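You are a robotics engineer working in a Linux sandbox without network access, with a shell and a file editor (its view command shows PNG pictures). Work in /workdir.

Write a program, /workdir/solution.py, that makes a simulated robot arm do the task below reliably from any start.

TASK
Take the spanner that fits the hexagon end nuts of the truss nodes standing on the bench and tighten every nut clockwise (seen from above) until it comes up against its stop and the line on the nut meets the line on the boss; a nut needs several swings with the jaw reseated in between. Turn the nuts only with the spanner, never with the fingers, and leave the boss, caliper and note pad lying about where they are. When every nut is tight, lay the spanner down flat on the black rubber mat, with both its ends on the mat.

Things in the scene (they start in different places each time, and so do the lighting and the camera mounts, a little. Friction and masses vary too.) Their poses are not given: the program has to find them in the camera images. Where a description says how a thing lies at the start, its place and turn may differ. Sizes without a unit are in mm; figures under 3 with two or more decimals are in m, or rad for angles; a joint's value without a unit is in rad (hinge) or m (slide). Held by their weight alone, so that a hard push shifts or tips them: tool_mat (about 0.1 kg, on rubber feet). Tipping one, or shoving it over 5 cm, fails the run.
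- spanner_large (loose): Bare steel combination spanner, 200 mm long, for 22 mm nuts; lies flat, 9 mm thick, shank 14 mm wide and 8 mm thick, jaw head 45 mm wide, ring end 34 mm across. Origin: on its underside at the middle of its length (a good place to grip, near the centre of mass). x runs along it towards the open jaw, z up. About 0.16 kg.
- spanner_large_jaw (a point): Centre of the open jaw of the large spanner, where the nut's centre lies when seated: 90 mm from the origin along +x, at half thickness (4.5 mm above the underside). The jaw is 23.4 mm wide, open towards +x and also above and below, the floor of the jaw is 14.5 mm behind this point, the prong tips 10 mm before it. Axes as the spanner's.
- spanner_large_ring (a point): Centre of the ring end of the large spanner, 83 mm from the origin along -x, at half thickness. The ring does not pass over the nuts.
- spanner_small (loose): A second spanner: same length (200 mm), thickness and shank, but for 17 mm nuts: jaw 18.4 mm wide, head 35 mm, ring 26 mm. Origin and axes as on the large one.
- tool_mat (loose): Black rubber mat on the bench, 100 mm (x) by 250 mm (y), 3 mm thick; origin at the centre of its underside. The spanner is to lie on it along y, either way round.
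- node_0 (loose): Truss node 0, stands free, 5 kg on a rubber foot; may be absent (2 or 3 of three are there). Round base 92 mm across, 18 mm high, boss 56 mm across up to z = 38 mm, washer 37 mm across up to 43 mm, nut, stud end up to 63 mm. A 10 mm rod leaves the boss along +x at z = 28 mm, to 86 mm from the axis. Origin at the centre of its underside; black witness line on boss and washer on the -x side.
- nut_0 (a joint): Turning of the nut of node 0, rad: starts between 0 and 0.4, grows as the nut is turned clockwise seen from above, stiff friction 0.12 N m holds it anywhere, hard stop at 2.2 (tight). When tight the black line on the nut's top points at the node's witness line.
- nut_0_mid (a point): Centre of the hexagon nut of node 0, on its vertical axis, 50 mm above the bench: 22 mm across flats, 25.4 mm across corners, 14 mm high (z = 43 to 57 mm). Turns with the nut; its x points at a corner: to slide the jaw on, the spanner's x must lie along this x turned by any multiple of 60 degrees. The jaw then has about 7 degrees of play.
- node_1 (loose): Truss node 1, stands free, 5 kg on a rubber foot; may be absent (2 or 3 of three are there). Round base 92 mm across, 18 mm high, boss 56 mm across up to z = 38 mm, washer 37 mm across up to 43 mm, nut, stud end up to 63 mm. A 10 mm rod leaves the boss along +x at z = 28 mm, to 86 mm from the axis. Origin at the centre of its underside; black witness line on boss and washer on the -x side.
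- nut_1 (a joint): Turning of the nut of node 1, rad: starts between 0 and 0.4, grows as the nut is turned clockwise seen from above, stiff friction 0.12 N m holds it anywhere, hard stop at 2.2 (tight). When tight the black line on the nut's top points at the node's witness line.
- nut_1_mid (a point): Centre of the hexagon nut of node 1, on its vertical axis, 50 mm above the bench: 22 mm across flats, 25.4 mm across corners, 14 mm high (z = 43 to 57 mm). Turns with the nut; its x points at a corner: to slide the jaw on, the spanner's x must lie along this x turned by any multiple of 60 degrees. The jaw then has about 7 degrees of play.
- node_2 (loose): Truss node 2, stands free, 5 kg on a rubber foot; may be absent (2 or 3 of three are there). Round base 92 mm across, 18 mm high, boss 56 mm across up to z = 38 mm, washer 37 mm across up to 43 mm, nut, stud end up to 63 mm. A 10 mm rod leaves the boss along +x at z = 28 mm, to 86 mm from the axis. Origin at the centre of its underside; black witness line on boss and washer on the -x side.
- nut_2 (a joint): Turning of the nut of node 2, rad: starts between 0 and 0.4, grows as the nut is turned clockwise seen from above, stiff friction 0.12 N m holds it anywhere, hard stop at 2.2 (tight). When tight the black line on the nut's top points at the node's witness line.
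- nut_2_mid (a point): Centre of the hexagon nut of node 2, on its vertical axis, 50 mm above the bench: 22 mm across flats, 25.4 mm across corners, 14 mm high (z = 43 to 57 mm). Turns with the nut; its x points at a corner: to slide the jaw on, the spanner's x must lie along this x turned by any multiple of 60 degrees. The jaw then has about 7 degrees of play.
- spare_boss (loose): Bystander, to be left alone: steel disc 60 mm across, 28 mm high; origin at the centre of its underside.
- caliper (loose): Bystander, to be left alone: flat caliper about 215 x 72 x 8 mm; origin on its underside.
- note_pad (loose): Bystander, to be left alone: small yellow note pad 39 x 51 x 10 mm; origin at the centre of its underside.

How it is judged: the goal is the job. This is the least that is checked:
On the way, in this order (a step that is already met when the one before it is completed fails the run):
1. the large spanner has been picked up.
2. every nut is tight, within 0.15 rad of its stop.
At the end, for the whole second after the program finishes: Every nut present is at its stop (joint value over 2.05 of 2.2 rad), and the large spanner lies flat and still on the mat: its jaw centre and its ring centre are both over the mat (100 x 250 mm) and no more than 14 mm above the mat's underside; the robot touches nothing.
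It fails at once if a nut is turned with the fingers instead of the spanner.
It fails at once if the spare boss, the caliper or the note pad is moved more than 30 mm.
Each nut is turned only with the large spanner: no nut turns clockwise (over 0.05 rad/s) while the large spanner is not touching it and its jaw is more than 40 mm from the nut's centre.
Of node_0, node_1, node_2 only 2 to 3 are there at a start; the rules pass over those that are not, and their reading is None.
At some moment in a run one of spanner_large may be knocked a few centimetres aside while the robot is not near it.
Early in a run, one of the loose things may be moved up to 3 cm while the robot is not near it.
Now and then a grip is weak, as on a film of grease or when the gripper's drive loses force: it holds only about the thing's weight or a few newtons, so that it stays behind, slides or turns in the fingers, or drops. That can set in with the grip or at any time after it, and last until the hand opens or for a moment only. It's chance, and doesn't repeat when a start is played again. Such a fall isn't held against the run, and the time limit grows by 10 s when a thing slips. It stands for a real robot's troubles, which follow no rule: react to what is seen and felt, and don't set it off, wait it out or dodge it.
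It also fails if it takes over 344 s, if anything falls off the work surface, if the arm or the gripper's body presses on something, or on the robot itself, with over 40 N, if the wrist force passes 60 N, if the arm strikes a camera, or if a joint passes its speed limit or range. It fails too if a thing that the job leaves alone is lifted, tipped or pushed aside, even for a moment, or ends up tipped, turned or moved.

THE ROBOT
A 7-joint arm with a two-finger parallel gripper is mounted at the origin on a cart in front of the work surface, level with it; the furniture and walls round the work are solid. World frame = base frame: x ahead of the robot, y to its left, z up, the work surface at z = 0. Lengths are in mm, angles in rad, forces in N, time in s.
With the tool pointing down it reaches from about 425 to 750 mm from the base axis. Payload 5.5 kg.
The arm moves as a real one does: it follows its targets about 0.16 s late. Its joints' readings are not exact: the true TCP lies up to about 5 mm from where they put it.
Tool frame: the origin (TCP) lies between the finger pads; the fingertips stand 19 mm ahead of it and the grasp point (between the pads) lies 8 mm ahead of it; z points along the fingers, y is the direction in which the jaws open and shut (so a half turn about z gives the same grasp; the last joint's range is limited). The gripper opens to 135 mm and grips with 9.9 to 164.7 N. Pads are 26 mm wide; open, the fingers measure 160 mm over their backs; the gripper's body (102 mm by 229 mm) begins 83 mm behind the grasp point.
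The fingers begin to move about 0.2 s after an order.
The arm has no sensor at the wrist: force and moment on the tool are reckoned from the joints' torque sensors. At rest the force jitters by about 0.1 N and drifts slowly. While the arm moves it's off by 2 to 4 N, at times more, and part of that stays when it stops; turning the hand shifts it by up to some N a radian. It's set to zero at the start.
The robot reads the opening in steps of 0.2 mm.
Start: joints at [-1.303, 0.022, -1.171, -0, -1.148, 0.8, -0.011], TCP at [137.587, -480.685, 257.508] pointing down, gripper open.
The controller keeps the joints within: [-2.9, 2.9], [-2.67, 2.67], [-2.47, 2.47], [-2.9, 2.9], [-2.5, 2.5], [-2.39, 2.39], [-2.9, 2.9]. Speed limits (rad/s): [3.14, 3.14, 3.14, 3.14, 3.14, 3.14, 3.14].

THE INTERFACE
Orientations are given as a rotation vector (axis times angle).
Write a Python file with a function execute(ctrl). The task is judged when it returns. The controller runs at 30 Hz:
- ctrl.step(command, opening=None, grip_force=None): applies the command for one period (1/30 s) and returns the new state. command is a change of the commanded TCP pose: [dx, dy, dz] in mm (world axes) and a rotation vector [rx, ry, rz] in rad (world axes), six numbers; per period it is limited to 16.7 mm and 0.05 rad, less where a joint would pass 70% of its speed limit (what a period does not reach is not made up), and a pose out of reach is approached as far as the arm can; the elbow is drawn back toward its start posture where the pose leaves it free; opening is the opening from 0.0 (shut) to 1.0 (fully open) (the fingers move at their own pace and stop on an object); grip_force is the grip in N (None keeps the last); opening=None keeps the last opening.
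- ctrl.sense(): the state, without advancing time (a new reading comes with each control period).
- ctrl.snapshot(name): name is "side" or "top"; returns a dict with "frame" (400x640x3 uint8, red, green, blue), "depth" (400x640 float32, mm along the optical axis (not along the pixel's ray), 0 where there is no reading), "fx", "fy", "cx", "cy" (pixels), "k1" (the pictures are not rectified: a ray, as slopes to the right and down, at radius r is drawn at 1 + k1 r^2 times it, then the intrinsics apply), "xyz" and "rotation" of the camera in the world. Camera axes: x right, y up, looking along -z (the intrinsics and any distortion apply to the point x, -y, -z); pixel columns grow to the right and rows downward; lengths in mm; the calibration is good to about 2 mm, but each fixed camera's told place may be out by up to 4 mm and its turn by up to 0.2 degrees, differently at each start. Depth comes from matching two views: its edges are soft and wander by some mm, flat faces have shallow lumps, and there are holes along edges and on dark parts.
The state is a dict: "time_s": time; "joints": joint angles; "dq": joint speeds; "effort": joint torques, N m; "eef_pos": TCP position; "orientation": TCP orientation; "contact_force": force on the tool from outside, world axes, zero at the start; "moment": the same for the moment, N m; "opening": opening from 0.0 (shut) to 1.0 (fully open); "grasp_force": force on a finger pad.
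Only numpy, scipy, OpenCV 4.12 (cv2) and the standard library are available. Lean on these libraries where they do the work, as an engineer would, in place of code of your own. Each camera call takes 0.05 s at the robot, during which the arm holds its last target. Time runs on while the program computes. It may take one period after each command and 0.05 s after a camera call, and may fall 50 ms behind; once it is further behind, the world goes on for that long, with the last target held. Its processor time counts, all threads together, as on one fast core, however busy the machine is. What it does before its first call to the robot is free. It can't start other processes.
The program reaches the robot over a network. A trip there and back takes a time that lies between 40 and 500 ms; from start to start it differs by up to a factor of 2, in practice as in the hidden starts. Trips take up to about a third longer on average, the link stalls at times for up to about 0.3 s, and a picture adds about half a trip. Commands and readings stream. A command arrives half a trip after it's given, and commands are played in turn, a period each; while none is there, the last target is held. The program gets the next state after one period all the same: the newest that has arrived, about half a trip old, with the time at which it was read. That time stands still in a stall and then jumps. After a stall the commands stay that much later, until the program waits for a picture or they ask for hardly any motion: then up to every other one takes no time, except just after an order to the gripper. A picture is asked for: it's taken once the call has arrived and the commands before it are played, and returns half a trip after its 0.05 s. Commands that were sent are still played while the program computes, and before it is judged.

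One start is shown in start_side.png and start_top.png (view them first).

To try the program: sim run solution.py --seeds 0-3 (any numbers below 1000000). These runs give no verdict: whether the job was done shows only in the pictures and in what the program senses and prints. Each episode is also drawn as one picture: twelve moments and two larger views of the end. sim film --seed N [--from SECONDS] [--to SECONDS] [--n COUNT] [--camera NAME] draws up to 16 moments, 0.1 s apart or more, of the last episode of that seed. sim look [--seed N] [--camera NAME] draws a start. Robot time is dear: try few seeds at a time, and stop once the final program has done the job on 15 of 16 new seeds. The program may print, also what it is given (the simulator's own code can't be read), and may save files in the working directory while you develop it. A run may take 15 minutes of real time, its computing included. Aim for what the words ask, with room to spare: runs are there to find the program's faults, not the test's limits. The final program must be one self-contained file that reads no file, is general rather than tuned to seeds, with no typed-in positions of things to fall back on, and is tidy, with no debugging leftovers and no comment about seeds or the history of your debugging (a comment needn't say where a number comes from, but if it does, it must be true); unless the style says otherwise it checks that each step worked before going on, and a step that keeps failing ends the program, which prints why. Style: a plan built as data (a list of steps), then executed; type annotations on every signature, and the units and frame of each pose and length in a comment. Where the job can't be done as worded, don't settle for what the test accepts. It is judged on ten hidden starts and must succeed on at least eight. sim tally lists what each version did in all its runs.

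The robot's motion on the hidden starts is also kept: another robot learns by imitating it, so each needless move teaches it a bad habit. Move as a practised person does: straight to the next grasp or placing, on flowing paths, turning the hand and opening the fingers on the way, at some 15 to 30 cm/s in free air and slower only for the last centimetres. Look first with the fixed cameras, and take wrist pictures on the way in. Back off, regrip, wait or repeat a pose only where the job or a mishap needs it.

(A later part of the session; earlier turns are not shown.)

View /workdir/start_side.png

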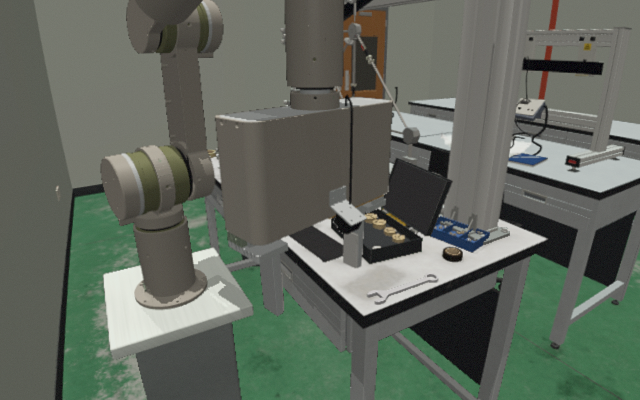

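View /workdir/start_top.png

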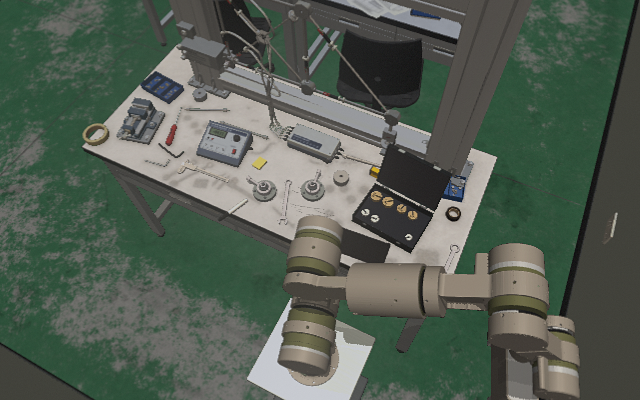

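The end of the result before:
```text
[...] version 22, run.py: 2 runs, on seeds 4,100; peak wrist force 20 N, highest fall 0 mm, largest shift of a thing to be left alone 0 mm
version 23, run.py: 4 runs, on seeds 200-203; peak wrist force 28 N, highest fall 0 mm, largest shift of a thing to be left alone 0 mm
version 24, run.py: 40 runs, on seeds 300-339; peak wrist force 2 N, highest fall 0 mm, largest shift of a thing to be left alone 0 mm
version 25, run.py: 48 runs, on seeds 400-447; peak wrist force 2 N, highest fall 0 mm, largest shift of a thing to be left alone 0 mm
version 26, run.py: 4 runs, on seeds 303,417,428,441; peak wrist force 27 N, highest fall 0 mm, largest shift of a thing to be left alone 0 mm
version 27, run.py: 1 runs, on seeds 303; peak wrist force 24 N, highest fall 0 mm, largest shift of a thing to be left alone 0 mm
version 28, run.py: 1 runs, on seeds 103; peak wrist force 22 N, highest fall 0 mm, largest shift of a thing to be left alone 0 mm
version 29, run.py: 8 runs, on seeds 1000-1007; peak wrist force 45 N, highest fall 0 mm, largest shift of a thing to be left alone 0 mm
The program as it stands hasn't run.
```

```bash
cd /workdir; sed -n 1,270p parts/e_job.py; tail -n 25 parts/d_arm.py
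```

```bash
cd /workdir; sed -n 1791,1906p logs/all.txt | cut -c1-220; cat chk.py pl.py
```

View /workdir/pics/film_192_1004.png

```text
# ---------------------------------------------------------------- the job

# TCP places (mm, world) and headings (rad) beside the bench, from which the arm hides little of it.
LOOKOUTS = ((np.array([250.0, -250.0, 345.0]), -1.04), (np.array([170.0, -330.0, 400.0]), -1.1))
BESIDE = np.array([-70.0, -90.0])  # mm, world: from the spanner to where the hand neither hides nor shades it
SIDE_SHARE = 0.45  # weight of the side camera where the two cameras disagree
MAT_Z = 3.0  # mm, world height of the mat's top
GRIP_Z = 17.8  # mm, TCP reading with the fingertips about 1 mm above the bench, as measured by touching it
ATTEMPTS = 8  # per step


def dead_zone(value: float, low: float, high: float) -> float:
    """How far a value lies outside a range."""
    return value - float(np.clip(value, low, high))


def endwise_travel(trace: list[Reading]) -> float:
    """How far (mm) the hand has moved along the spanner over some readings; none while it turns about a point on it."""
    return float(sum((b.tcp - a.tcp)[:2] @ unit((a.heading + b.heading) / 2) for a, b in zip(trace, trace[1:])))


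class OnProng(StepFailed):
    """The nut is against the tip of a prong instead of in the jaw."""

    def __init__(self, side: int) -> None:
        super().__init__(f"the nut met the {'left' if side > 0 else 'right'} prong")
        self.side = side  # 1 for the left one, -1 for the right one


@dataclass(eq=False)
class Node:
    """What is known of a node and its nut."""
    pose: Pose  # world, as the cameras see it
    seen: tuple[Pose, Pose]  # its best match in the top and in the side picture
    felt: Array | None = None  # mm, world by the arm's readings: the nut's centre as found with the spanner
    turn: float = NUT_START  # rad that the nut is taken to be turned
    disturbed: bool = False  # whether a mishap may have left the nut a flat behind that
    tight: bool = False

    def move(self, shift: Array, spin: float) -> None:
        """Allow for a shift (mm, world) and a turn (rad) of the node."""
        self.pose, top, side = (replace(p, xy=p.xy + shift, heading=p.heading + spin) for p in (self.pose, *self.seen))
        self.seen, self.felt = (top, side), None


@dataclass
class Job:
    """The robot, and all it has learnt about the scene."""
    arm: Arm
    nodes: list[Node] = field(default_factory=list)
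    lookout: int = 0  # the one from which the first pictures were taken
    views: tuple[View, ...] = ()  # the first pictures
    first_seen: tuple[Pose, ...] = ()  # the spanner in each of them
    first_mat: Pose = field(init=False)  # world, the mat at that time
    released: Pose = field(init=False)  # world, where the spanner last left the hand
    terrain: Terrain = field(init=False)
    mat: Pose = field(init=False)
    spanner: Pose | None = None  # world, where it was last seen, unless it has been carried off since
    sure: bool = False  # whether nothing has happened to it since then
    parallax: Array = field(default_factory=lambda: np.zeros(2))  # mm, side camera's places less the top camera's
    offset: Array = field(default_factory=lambda: np.zeros(2))  # mm, the arm's places less the cameras'
    grip_z: float = GRIP_Z  # mm, TCP reading at which the held spanner's underside is level with the bench
    lever: float = JAW  # mm, level distance from the TCP to the centre of the jaw at the working pitch
    along: float = 0.0  # mm from the spanner's middle towards its jaw at which it is held
    gauged: bool = False  # whether lever and offset have been measured on a nut
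    gripped: bool = False  # whether the fingers have closed on the spanner and not opened since
    shut_on_nothing: bool = False  # whether the last grasp missed, so that the next must feel for the bench
    wide: bool = False  # whether to open wider for a grasp; switched whenever a finger comes down on something
    on_nut: Node | None = None  # the node whose nut the jaw may be round
    misses: int = 0  # times the jaw failed to get onto the present nut
    tries: int = 0  # failed attempts at the present step

    def tcp_z(self, underside: float) -> float:
        """TCP height (mm) that puts the held spanner's underside at a height (mm) above the bench."""
        return self.grip_z + underside

    def as_seen(self, pose: Pose, camera: int, sign: int = 1) -> Pose:
        """A world pose as a camera would give it; with sign -1, the other way about."""
        return replace(pose, xy=pose.xy + sign * (camera - SIDE_SHARE) * self.parallax)

    def changes(self, view: View, camera: int) -> Array:
        """What has appeared in a camera's view since the first pictures."""
        mats = self.as_seen(self.first_mat, camera), self.as_seen(self.mat, camera)
        return view.changes(self.views[camera], self.first_seen[camera], mats)

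    def merged(self, per_view: tuple[Pose, ...]) -> Pose:
        """One world pose from the matches in the top and the side picture; a poor match is left out."""
        top, side = per_view
        places = (self.as_seen(top, TOP, -1).xy, self.as_seen(side, SIDE, -1).xy)
        better = int(side.score > top.score)
        agree = np.linalg.norm(places[0] - places[1]) < 8 and min(top.score, side.score) > 0.4
        return replace(per_view[better], xy=np.mean(places, 0) if agree else places[better])

    # ------------------------------------------------------------ looking

    def go_to_lookout(self) -> tuple[View, View]:
        """Move the hand out of the cameras' way and take pictures."""
        arm = self.arm
        tcp, heading = LOOKOUTS[self.lookout]
        clear = max(arm.tcp[2], self.tcp_z(CARRY_Z + 25))
        arm.glide([Leg(np.r_[arm.tcp[:2], clear], arm.heading, 150.0, arm.pitch),
                   *arm.arc_to(tcp[:2], heading, clear, tcp[2])])
        arm.hold(lambda: np.linalg.norm(arm.now.tcp - tcp) < 25, 1.5)
        return arm.look_with_both()

    def survey(self) -> None:
        """Find the nodes, the mat and the large spanner."""
        self.arm.width, self.lookout = 42.0, self.tries % len(LOOKOUTS)
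        views = self.go_to_lookout()
        pairs = find_nodes(views)
        if not 2 <= len(pairs) <= 3:
            raise StepFailed(f"{len(pairs)} nodes were seen instead of 2 or 3")
        mat = find_mat(views[SIDE])
        if mat is None:
            raise StepFailed("the mat was not seen")
        sighting = find_large_spanner(views) or find_large_spanner(views, 18)
        if sighting is None:
            raise StepFailed("the large spanner was not seen")
        weights = [min(t.score, s.score) ** 4 + 1e-9 for t, s in pairs]
        self.parallax = np.average([s.xy - t.xy for t, s in pairs], 0, weights)
        self.nodes = [Node(self.as_seen(t, TOP, -1), (t, s)) for t, s in pairs]
        self.mat = self.first_mat = self.as_seen(mat, SIDE, -1)
        self.spanner = self.released = self.merged(sighting.per_view)
        self.sure = True
        self.terrain = Terrain(views, [node.pose for node in self.nodes])
        self.views, self.first_seen = views, sighting.per_view

    def refresh(self, side: View, top: View | None = None) -> None:
        """Follow the mat and any unfinished node that new pictures show to have been moved."""
        mat = find_mat(side)
        if mat is not None and mat.score > -14:
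            self.mat = self.as_seen(mat, SIDE, -1)
        unchecked = [node for node in self.nodes if not node.tight]
        for camera, view in enumerate((top, side)):
            if view is None or not unchecked:
                continue
            detail = view.detail(100)
            for node in list(unchecked):
                old = node.seen[camera]
                match = slide(view, detail, NODE, old, (38, 38))
                if match.score < max(0.33, 0.7 * old.score):
                    continue
                unchecked.remove(node)
                if np.linalg.norm(match.xy - old.xy) > 7:
                    new = fit(view, detail, NODE, match, (4, 4), 0.06, 4)
                    node.move(new.xy - old.xy, new.heading - old.heading)
                    print(f"a node has moved by {np.linalg.norm(new.xy - old.xy):.0f} mm")
        self.terrain.nodes = [node.pose for node in self.nodes]

    # ------------------------------------------------------------ picking up and putting down

    def pick_up(self) -> None:
        """Hold the large spanner level by the middle of its shank; one that lies propped up is first put on the mat."""
        for _ in range(3):
            if self.arm.needed is not None:
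                return
            if self.spanner is None or not self.close_in():
                self.find_again()
                self.close_in()
            if not self.grasp():
                self.put_on_mat()
        raise StepFailed("the spanner would not lie level")

    def find_again(self) -> None:
        """Look for the spanner from the lookout after it was dropped or put down."""
        self.arm.width, self.spanner = 42.0, None
        views = self.go_to_lookout()
        self.refresh(views[SIDE], views[TOP])
        sighting = find_large_spanner(views)
        if sighting is not None and sighting.edges > 0.9:
            matches = sighting.per_view
        else:
            matches = find_fallen_spanner(views, [self.changes(view, k) for k, view in enumerate(views)], self.released,
                                          self.parallax, self.terrain.holds_up)
            if matches is None or max(p.score for p in matches) < 0.17:
                matches = sighting and sighting.per_view
        if matches is None:
            raise StepFailed("the large spanner was not seen")
        self.spanner, self.sure = self.merged(matches), True

    def hand_heading(self) -> float:
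        """Heading (rad, world) in which to grip the spanner: its own, as far as the wrist turns."""
        xy = self.spanner.xy
        wrist = np.clip(off_bearing(xy, self.spanner.heading), -WRIST_RANGE, WRIST_RANGE)
        return float(np.arctan2(xy[1], xy[0]) + wrist)

    def on_mat(self) -> bool:
        """Whether the spanner's middle is over the mat."""
        return bool((np.abs(turned(self.spanner.xy - self.mat.xy, -self.mat.heading)) < (125, 50)).all())

    def close_in(self) -> bool:
        """Look again from close by, in case the spanner was knocked; tells whether its place is known."""
        arm, spanner = self.arm, self.spanner
        far = np.linalg.norm(spanner.xy - arm.tcp[:2]) > 80
        if self.sure and (spanner.z > 0 or self.on_mat() or not far):
            if far:
                arm.glide(arm.arc_to(spanner.xy, self.hand_heading(), arm.tcp[2], GRIP_Z + 115))
            return True
        clear = GRIP_Z + 85
        rise = [Leg(np.r_[arm.tcp[:2], clear], arm.heading, 170.0)] if arm.tcp[2] < clear else []
        arm.glide(rise + arm.arc_to(spanner.xy + BESIDE, self.hand_heading(), max(arm.tcp[2], clear), GRIP_Z + 150))
        views = arm.look_with_both()
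        self.refresh(views[SIDE], views[TOP])
        found = self.merged(tuple(fit(v, v.steel(), LARGE, spanner, (70, 70), 0.05, 5) for v in views))
        if found.score > 0.42 and (np.linalg.norm(found.xy - spanner.xy) > 6 or not self.sure):
            self.spanner = found
        return self.sure or found.score > 0.62

    def grasp(self) -> bool:
        """Grip the spanner where it lies; tells whether it is held level."""
        arm, spanner, heading = self.arm, self.spanner, self.hand_heading()
        self.sure, propped = False, spanner.z > 0
        wary = propped or (spanner.score < 0.5 and not self.on_mat())  # the fingers may well come down on a node
        preferred = (0.0, 0.0, -15.0, 15.0)[self.tries % 4]
        self.along, arm.width = plan_grasp(self.terrain, spanner, preferred, 56.0 if self.wide else 42.0)
        arm.width += 45 * abs(np.sin(heading - spanner.heading)) + 8 * propped
        xy = spanner.xy + self.offset + self.along * unit(spanner.heading)
        floor = MAT_Z * self.on_mat()
        fingers = xy + turned(patch(-16, 16, arm.width / 2 + 15), heading)
        z = GRIP_Z + max(floor, spanner.z - 12, self.terrain.under(fingers).max())
        if z > GRIP_Z + 45:
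            self.spanner = None
            raise StepFailed("the spanner's shank is too close to a nut to be gripped")
        if np.linalg.norm(arm.tcp - np.r_[xy, z]) > 4:
            near = max(z + 10, GRIP_Z + 70 * wary)
            arm.glide([Leg(np.r_[xy, max(near + 30, min(GRIP_Z + 80, arm.tcp[2]))], heading, FREE_SPEED),
                       Leg(np.r_[xy, near + 20], heading, 160.0), Leg(np.r_[xy, near], heading, 70.0)], ease=0.35)
        arm.hold(lambda: arm.now.tcp[2] < arm.tcp[2] + 5 or arm.now.squeeze > 0.3, 1.5)
        rest = arm.force(5)[2]
        lowest = z - 8 * (self.shut_on_nothing and not propped)
        if arm.lower(lowest, lambda: arm.now.squeeze > 0.3 or arm.force(2)[2] - rest > 15):
            if arm.now.tcp[2] > z + 5 and not propped:
                self.wide = not self.wide
                raise StepFailed("a finger landed on something beside the spanner")
            arm.unload()
        arm.width = 0.0
        arm.hold(lambda: arm.now.width < SHANK + 4, 2.0)
        if arm.now.width < SHANK + 4:
            arm.grip = GRIP * max(1 - self.along / JAW, 1) ** 2  # a longer lever twists it more in the fingers
            arm.hold(lambda: arm.now.squeeze > 0.7 * GRIP or arm.now.width < SHANK - 2, 1.2)
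        self.shut_on_nothing = arm.now.width < 3
        if abs(arm.now.width - SHANK) > 1.2:
            self.spanner, width = None, arm.now.width
            self.let_go()
            raise StepFailed(f"the fingers closed to {width:.1f} mm, not on the shank")
        level = not propped and z < GRIP_Z + 5
        self.grip_z = arm.now.tcp[2] - floor if level else GRIP_Z + 3
        self.lever = (JAW - self.along) * np.cos(PITCH) - (FINGERTIP - 5) * np.sin(PITCH)
        self.gauged, self.gripped, arm.needed = False, True, GRIP / 2
        return level

    def carry(self, tcp: Array, heading: float, pitch: float) -> list[Leg]:
        """Legs that lift the spanner over everything on the way and lower it to a TCP place (mm, world)."""
        arm = self.arm
        z = max(self.tcp_z(max(CARRY_Z, self.terrain.least_height(leg.tcp[:2], leg.heading, leg.pitch) + 18))
                + JAW * leg.pitch for leg in arm.arc_to(tcp[:2], heading, 0, 0, pitch))
        return [Leg(np.r_[arm.tcp[:2], z], arm.heading, 170.0, arm.pitch), *arm.arc_to(tcp[:2], heading, z, z, pitch),
                Leg(tcp, heading, NEAR_SPEED, pitch)]

    def put_on_mat(self) -> None:
        """Lay the spanner along the middle of the mat, let go, rise clear and see where it lies."""
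        arm, mat = self.arm, self.mat
        bearing = float(np.arctan2(mat.xy[1], mat.xy[0]))
        heading = min((bearing + off_bearing(mat.xy, mat.heading + k * np.pi) for k in (0, 1)),
                      key=lambda h: abs(h - arm.heading))
        xy = mat.xy + self.offset + self.along * unit(heading)
        arm.glide(self.carry(np.r_[xy, self.tcp_z(MAT_Z + 9)], heading, 0.0))
        self.spanner = None
        arm.hold(lambda: arm.now.tcp[2] < arm.tcp[2] + 5, 1.5)
        rest = arm.force(6)[2]
            self.send(np.r_[rest[:2], min(self.tcp[2] + 40 * PERIOD, rest[2] + 10)], self.heading)
        self.send(rest, self.heading)
        self.hold(lambda: False, 0.7)
        self.hold(lambda: self.now.tcp[2] < rest[2] + 1, 2.0)

    def arc_to(self, xy: Array, heading: float, z_from: float, z_to: float, pitch: float = 0.0) -> list[Leg]:
        """Legs from the present place to another (mm, world) that keep their distance from the robot's base."""
        shares = np.linspace(0, 1, 9)[1:]
        line = self.tcp[:2] + shares[:, None] * (xy - self.tcp[:2])
        radii = np.linalg.norm(line, axis=1)
        least = np.minimum(np.interp(shares, (0, 1), (np.linalg.norm(self.tcp[:2]), radii[-1])), 430)
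        line *= np.maximum(least / radii, 1)[:, None]
        return [Leg(np.r_[p, z_from + s * (z_to - z_from)], self.heading + s * (heading - self.heading), FREE_SPEED,
                    self.pitch + s * (pitch - self.pitch)) for p, s in zip(line, shares)]

    def look(self, camera: int) -> View:
        """A picture from one of the cameras."""
        return View(self.ctrl.snapshot(("top", "side")[camera]))

    def look_with_both(self) -> tuple[View, View]:
        """Pictures from the top and the side camera."""
        shots = self.ctrl.snapshot("top"), self.ctrl.snapshot("side")
        return View(shots[0]), View(shots[1])
```

```text
seed 1004: ran (176.8 s, 8.89 s of it while the program computed)
  peaks (forces smoothed over 0.04 s; joint_speed as a share of its limit): {'wrist_N': 45.0, 'joint_speed': 0.54}
  printed:
    1.4 s, survey the bench: done
    12.5 s, pick up the large spanner: a finger landed on something beside the spanner
       14.6-19.6 grasp gz 17.1 al 0 at [ 501. -240.   18.] h 135
    19.6 s, pick up the large spanner: done
       24.4-27.0 seat h 50 resid [10.1  3.6]
    27.4 s, tighten nut 1 of 3: the spanner met something in its swing
       33.4-38.0 grasp gz 17.8 al 0 at [439.  99.  21.] h 87
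    a node has moved by 15 mm
    44.8 s, tighten nut 1 of 3: the jaw did not find the nut
       50.8-54.4 grasp gz 17.8 al -15 at [428.  71.  21.] h 87
    68.5 s, tighten nut 1 of 3: the jaw did not find the nut
       74.5-78.3 grasp gz 17.8 al 15 at [439. 102.  21.] h 89
    79.2 s, tighten nut 1 of 3: the grip gave way (13 N at 13.8 mm)
       83.0-86.6 grasp gz 17.8 al 0 at [438.  86.  21.] h 89
    100.6 s, tighten nut 1 of 3: the jaw did not find the nut
       106.5-110.3 grasp gz 17.8 al 0 at [438.  86.  21.] h 89
       121.4-123.1 seat h 49 resid [ 6.8 -1.6]
    123.4 s, tighten nut 1 of 3: the spanner met something in its swing
       129.3-132.9 grasp gz 17.8 al -15 at [437.  67.  21.] h 89
    139.7 s, tighten nut 1 of 3: the jaw did not find the nut
       145.7-149.3 grasp gz 17.8 al 15 at [439. 102.  21.] h 89
       160.4-163.2 seat h 49 resid [22.  3.]
    163.6 s, tighten nut 1 of 3: the spanner met something in its swing
    Giving up: could not tighten nut 1 of 3 in 8 attempts.
    END 169.7 offset [0. 0.] parallax [-1.3  1.1]
    KEY 280412
seed 1005: ran (74.91 s, 5.18 s of it while the program computed)
  peaks (forces smoothed over 0.04 s; joint_speed as a share of its limit): {'wrist_N': 23.26, 'joint_speed': 0.46}
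  printed:
    1.4 s, survey the bench: done
       8.0-12.9 grasp gz 18.2 al 0 at [ 429. -179.   18.] h 98
    12.9 s, pick up the large spanner: done
       16.0-19.6 seat h 58 resid [-2.7  1.7]
       21.2-21.5 seat h 29 resid [2.8 2.5]
          travel -1.0
          travel -1.6
       19.6-23.6 swing to -9 L 85.4>89.5 dC [2.  2.5]
       25.8-28.6 seat h 60 resid [0.8 0.4]
          travel -2.4
       28.6-31.3 swing to -18 L 89.5>88.7 dC [-0.5 -1.6]
    32.1 s, tighten nut 1 of 3: done
       34.7-37.1 seat h 22 resid [ 0.  -0.5]
          travel -3.1
       37.1-39.6 swing to -48 L 88.7>89.1 dC [-0.6 -0.7]
       41.8-44.0 seat h 21 resid [ 1.1 -0.3]
          travel -3.9
       44.0-46.7 swing to -53 L 89.1>89.5 dC [-0.9 -0.9]
    47.4 s, tighten nut 2 of 3: done
       50.6-53.3 seat h 55 resid [2.6 0.8]
          travel -1.4
       53.3-55.7 swing to -12 L 89.5>89.4 dC [-0.8 -0.6]
       57.8-60.1 seat h 57 resid [ 1.  -0.1]
          travel -1.5
       60.1-62.9 swing to -21 L 89.4>89.2 dC [-0.8 -1.2]
    63.7 s, tighten nut 3 of 3: done
    70.0 s, lay the spanner on the mat: done
    END 70.0 offset [-1.5 -0. ] parallax [10.  14.2]
    KEY 305237
seed 1006: ran (73.01 s, 6.58 s of it while the program computed)
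  peaks (forces smoothed over 0.04 s; joint_speed as a share of its limit): {'wrist_N': 18.88, 'joint_speed': 0.43}
  printed:
    1.4 s, survey the bench: done
       7.8-12.7 grasp gz 18.2 al 0 at [ 419. -189.   18.] h 90
    12.7 s, pick up the large spanner: done
    13.5 s, tighten nut 1 of 2: the grip gave way (13 N at 13.8 mm)
       15.5-20.5 grasp gz 18.3 al 0 at [ 418. -187.   18.] h 89
    21.4 s, tighten nut 1 of 2: the grip gave way (15 N at 13.8 mm)
       23.2-28.3 grasp gz 18.3 al -15 at [ 417. -201.   18.] h 89
       31.6-34.6 seat h 42 resid [0.2 0.8]
       36.4-36.8 seat h 14 resid [0.5 0.2]
          travel -0.6
          travel -1.5
       34.6-38.9 swing to -25 L 100.1>99.7 dC [-1.1 -0.7]
       41.1-43.2 seat h 45 resid [ 0.7 -0.4]
          travel -3.6
       43.2-46.0 swing to -33 L 99.7>100.4 dC [-0.3 -0.7]
    46.8 s, tighten nut 1 of 2: done
       49.6-52.0 seat h 43 resid [ 1.1 -0.4]
          travel -3.3
       52.0-54.3 swing to -24 L 100.4>99.8 dC [-1.2 -1.6]
       56.5-58.7 seat h 46 resid [ 1.4 -0. ]
          travel -4.1
       58.7-61.4 swing to -32 L 99.8>99.9 dC [-0.9 -1.4]
    62.2 s, tighten nut 2 of 2: done
    68.2 s, lay the spanner on the mat: done
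    END 68.2 offset [-1.  -1.9] parallax [-3.  -6.3]
    KEY 286234
seed 1007: ran (59.38 s, 4.84 s of it while the program computed)
  peaks (forces smoothed over 0.04 s; joint_speed as a share of its limit): {'wrist_N': 18.87, 'joint_speed': 0.44}
  printed:
    1.4 s, survey the bench: done
       8.0-13.1 grasp gz 18.2 al 0 at [ 427. -191.   18.] h 95
    13.1 s, pick up the large spanner: done
       16.5-20.1 seat h 46 resid [-0.3  2.6]
       21.8-22.3 seat h 17 resid [0.7 1.9]
          travel -0.5
          travel -2.0
       20.1-24.6 swing to -21 L 85.4>89.1 dC [1.8 2.3]
       26.8-29.2 seat h 48 resid [ 1.  -0.5]
          travel -2.8
       29.2-31.9 swing to -30 L 89.1>89.7 dC [-0.4 -0.7]
    32.8 s, tighten nut 1 of 2: done
       35.3-37.8 seat h 33 resid [ 0.7 -0.5]
          travel -3.6
       37.8-40.3 swing to -37 L 89.7>90.2 dC [-0.6 -0.8]
       42.4-44.7 seat h 33 resid [ 1.4 -0.4]
          travel -4.0
       44.7-47.3 swing to -42 L 90.2>90.6 dC [-0.8 -1.1]
    48.1 s, tighten nut 2 of 2: done
    54.4 s, lay the spanner on the mat: done
    END 54.4 offset [1.  2.1] parallax [-4.9 -3.8]
    KEY 276306
seed 1004 drawn, picture: /workdir/pics/film_192_1004.png
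import pickle,glob,time,sys
exec(''.join(open(f).read() for f in sorted(glob.glob('parts/[a-e]_*.py'))))
tiles=[]
for s in sys.argv[1:]:
    log,pics,nodes=pickle.load(open('logs/s%s.pkl'%s,'rb'))
    P=[View(p[3]) for p in pics if p[0]=='top' and p[2]=='go_to_lookout']
    if len(P)<2: continue
    pairs=[(P[0],P[-1])]+([(P[-2],P[-1])] if len(P)>2 else [])
    for xy,h,seen in nodes:
        col=[]
        for a,b in pairs:
            X,Y=np.meshgrid(np.arange(20,-20,-.25),np.arange(20,-20,-.25),indexing='ij')
            w=seen+turned(np.dstack([X,Y]),h+np.pi)
            im=cv2.remap(b.grey-a.grey,a.pixels(np.dstack([w,X*0+57])),None,cv2.INTER_LINEAR)
            im=cv2.cvtColor(np.clip(128+2.5*im,0,255).astype('u1'),cv2.COLOR_GRAY2BGR)
            cv2.circle(im,(80,80),51,(0,0,255)); cv2.line(im,(80,0),(80,25),(0,200,0)); cv2.putText(im,s,(2,12),0,.45,(255,0,0))
            for t in (1.8,2.2): cv2.line(im,(int(80-55*np.sin(t)),int(80-55*np.cos(t))),(int(80-75*np.sin(t)),int(80-75*np.cos(t))),(255,100,0))
            col.append(im)
        if len(col)<2: col.append(col[0]*0)
        tiles.append(np.vstack(col if 'two' in __import__('os').environ else col[:1]))
while len(tiles)%10: tiles.append(tiles[0]*0)
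cv2.imwrite('pics/a.png',np.vstack([np.hstack(tiles[i:i+10]) for i in range(0,len(tiles),10)]))

out=[]
for s in sys.argv[1:]:
    log,pics,nodes=pickle.load(open('logs/s%s.pkl'%s,'rb')); row=[]
    for shot in ([p[3] for p in pics if p[0]=='top'][0],[p[3] for p in pics if p[0]=='top'][-1],[p[3] for p in pics if p[2]=='put_on_mat'][-1]):
        v=View(shot); im=cv2.resize(shot['frame'][...,::-1].copy(),None,fx=2.4,fy=2.4,interpolation=cv2.INTER_CUBIC)
        c=v.pixels(np.array([[540,300,0.] if len(row)<2 else [430,40,20.]]))[0]*2.4; o=cv2.getRectSubPix(im,(530,300),tuple(map(float,c))); cv2.putText(o,s,(5,20),0,.7,(0,255,255),2); row.append(o)
    out.append(np.hstack(row))
a=cv2.imread('pics/a.png'); cv2.imwrite('pics/a.png',np.vstack([a[:,:1590]]+out))
import pickle,numpy as np,sys
from plot import plot
from scipy.spatial.transform import Rotation as R
def show(log,t0=0,t1=1e9,fn='pics/p.png'):
    log=[l for l in log if t0<=l[2]['time_s']<=t1]
    S=[l[2] for l in log]; g=lambda k:np.array([s[k] for s in S])
    M=R.from_rotvec(g('orientation')).as_matrix(); y=np.unwrap(np.arctan2(M[:,1,0],M[:,0,0])); yc=np.array([l[1] for l in log]); y+=np.round((yc[0]-y[0])/2/np.pi)*2*np.pi
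    h=y-np.pi; loc=lambda v:np.c_[v[:,0]*np.cos(h)+v[:,1]*np.sin(h),-v[:,0]*np.sin(h)+v[:,1]*np.cos(h),v[:,2]]
    P=np.array([l[0] for l in log]); u=np.c_[np.cos(h),np.sin(h),0*h]; uc=-np.c_[np.cos(yc),np.sin(yc),0*h]
    J=g('eef_pos')+90*u; Jc=P+90*uc; J0=np.median(J,0)
    plot(g('time_s'),[('jaw meas(rgb)/cmd local',np.clip(np.c_[loc(J-J0),loc(Jc-J0)],-15,15)),('cmd-meas local',np.clip(loc(Jc-J),-6,6)),('yaw',np.degrees(np.c_[h,yc-np.pi])),('F local',loc(g('contact_force'))),('Mz, Mnut, eff7',np.c_[g('moment')[:,2],g('moment')[:,2]-.09*loc(g('contact_force'))[:,1],g('effort')[:,6]]),('open',np.clip(g('opening')*135,12,20)),('gf',g('grasp_force'))],fn)
    last=None
    for l in log:
        if l[3]!=last: print('%s@%.1f'%(l[3],l[2]['time_s']),end=' '); last=l[3]
if __name__=='__main__':
    show(pickle.load(open(sys.argv[1],'rb'))[0],*map(float,sys.argv[2:]))
```

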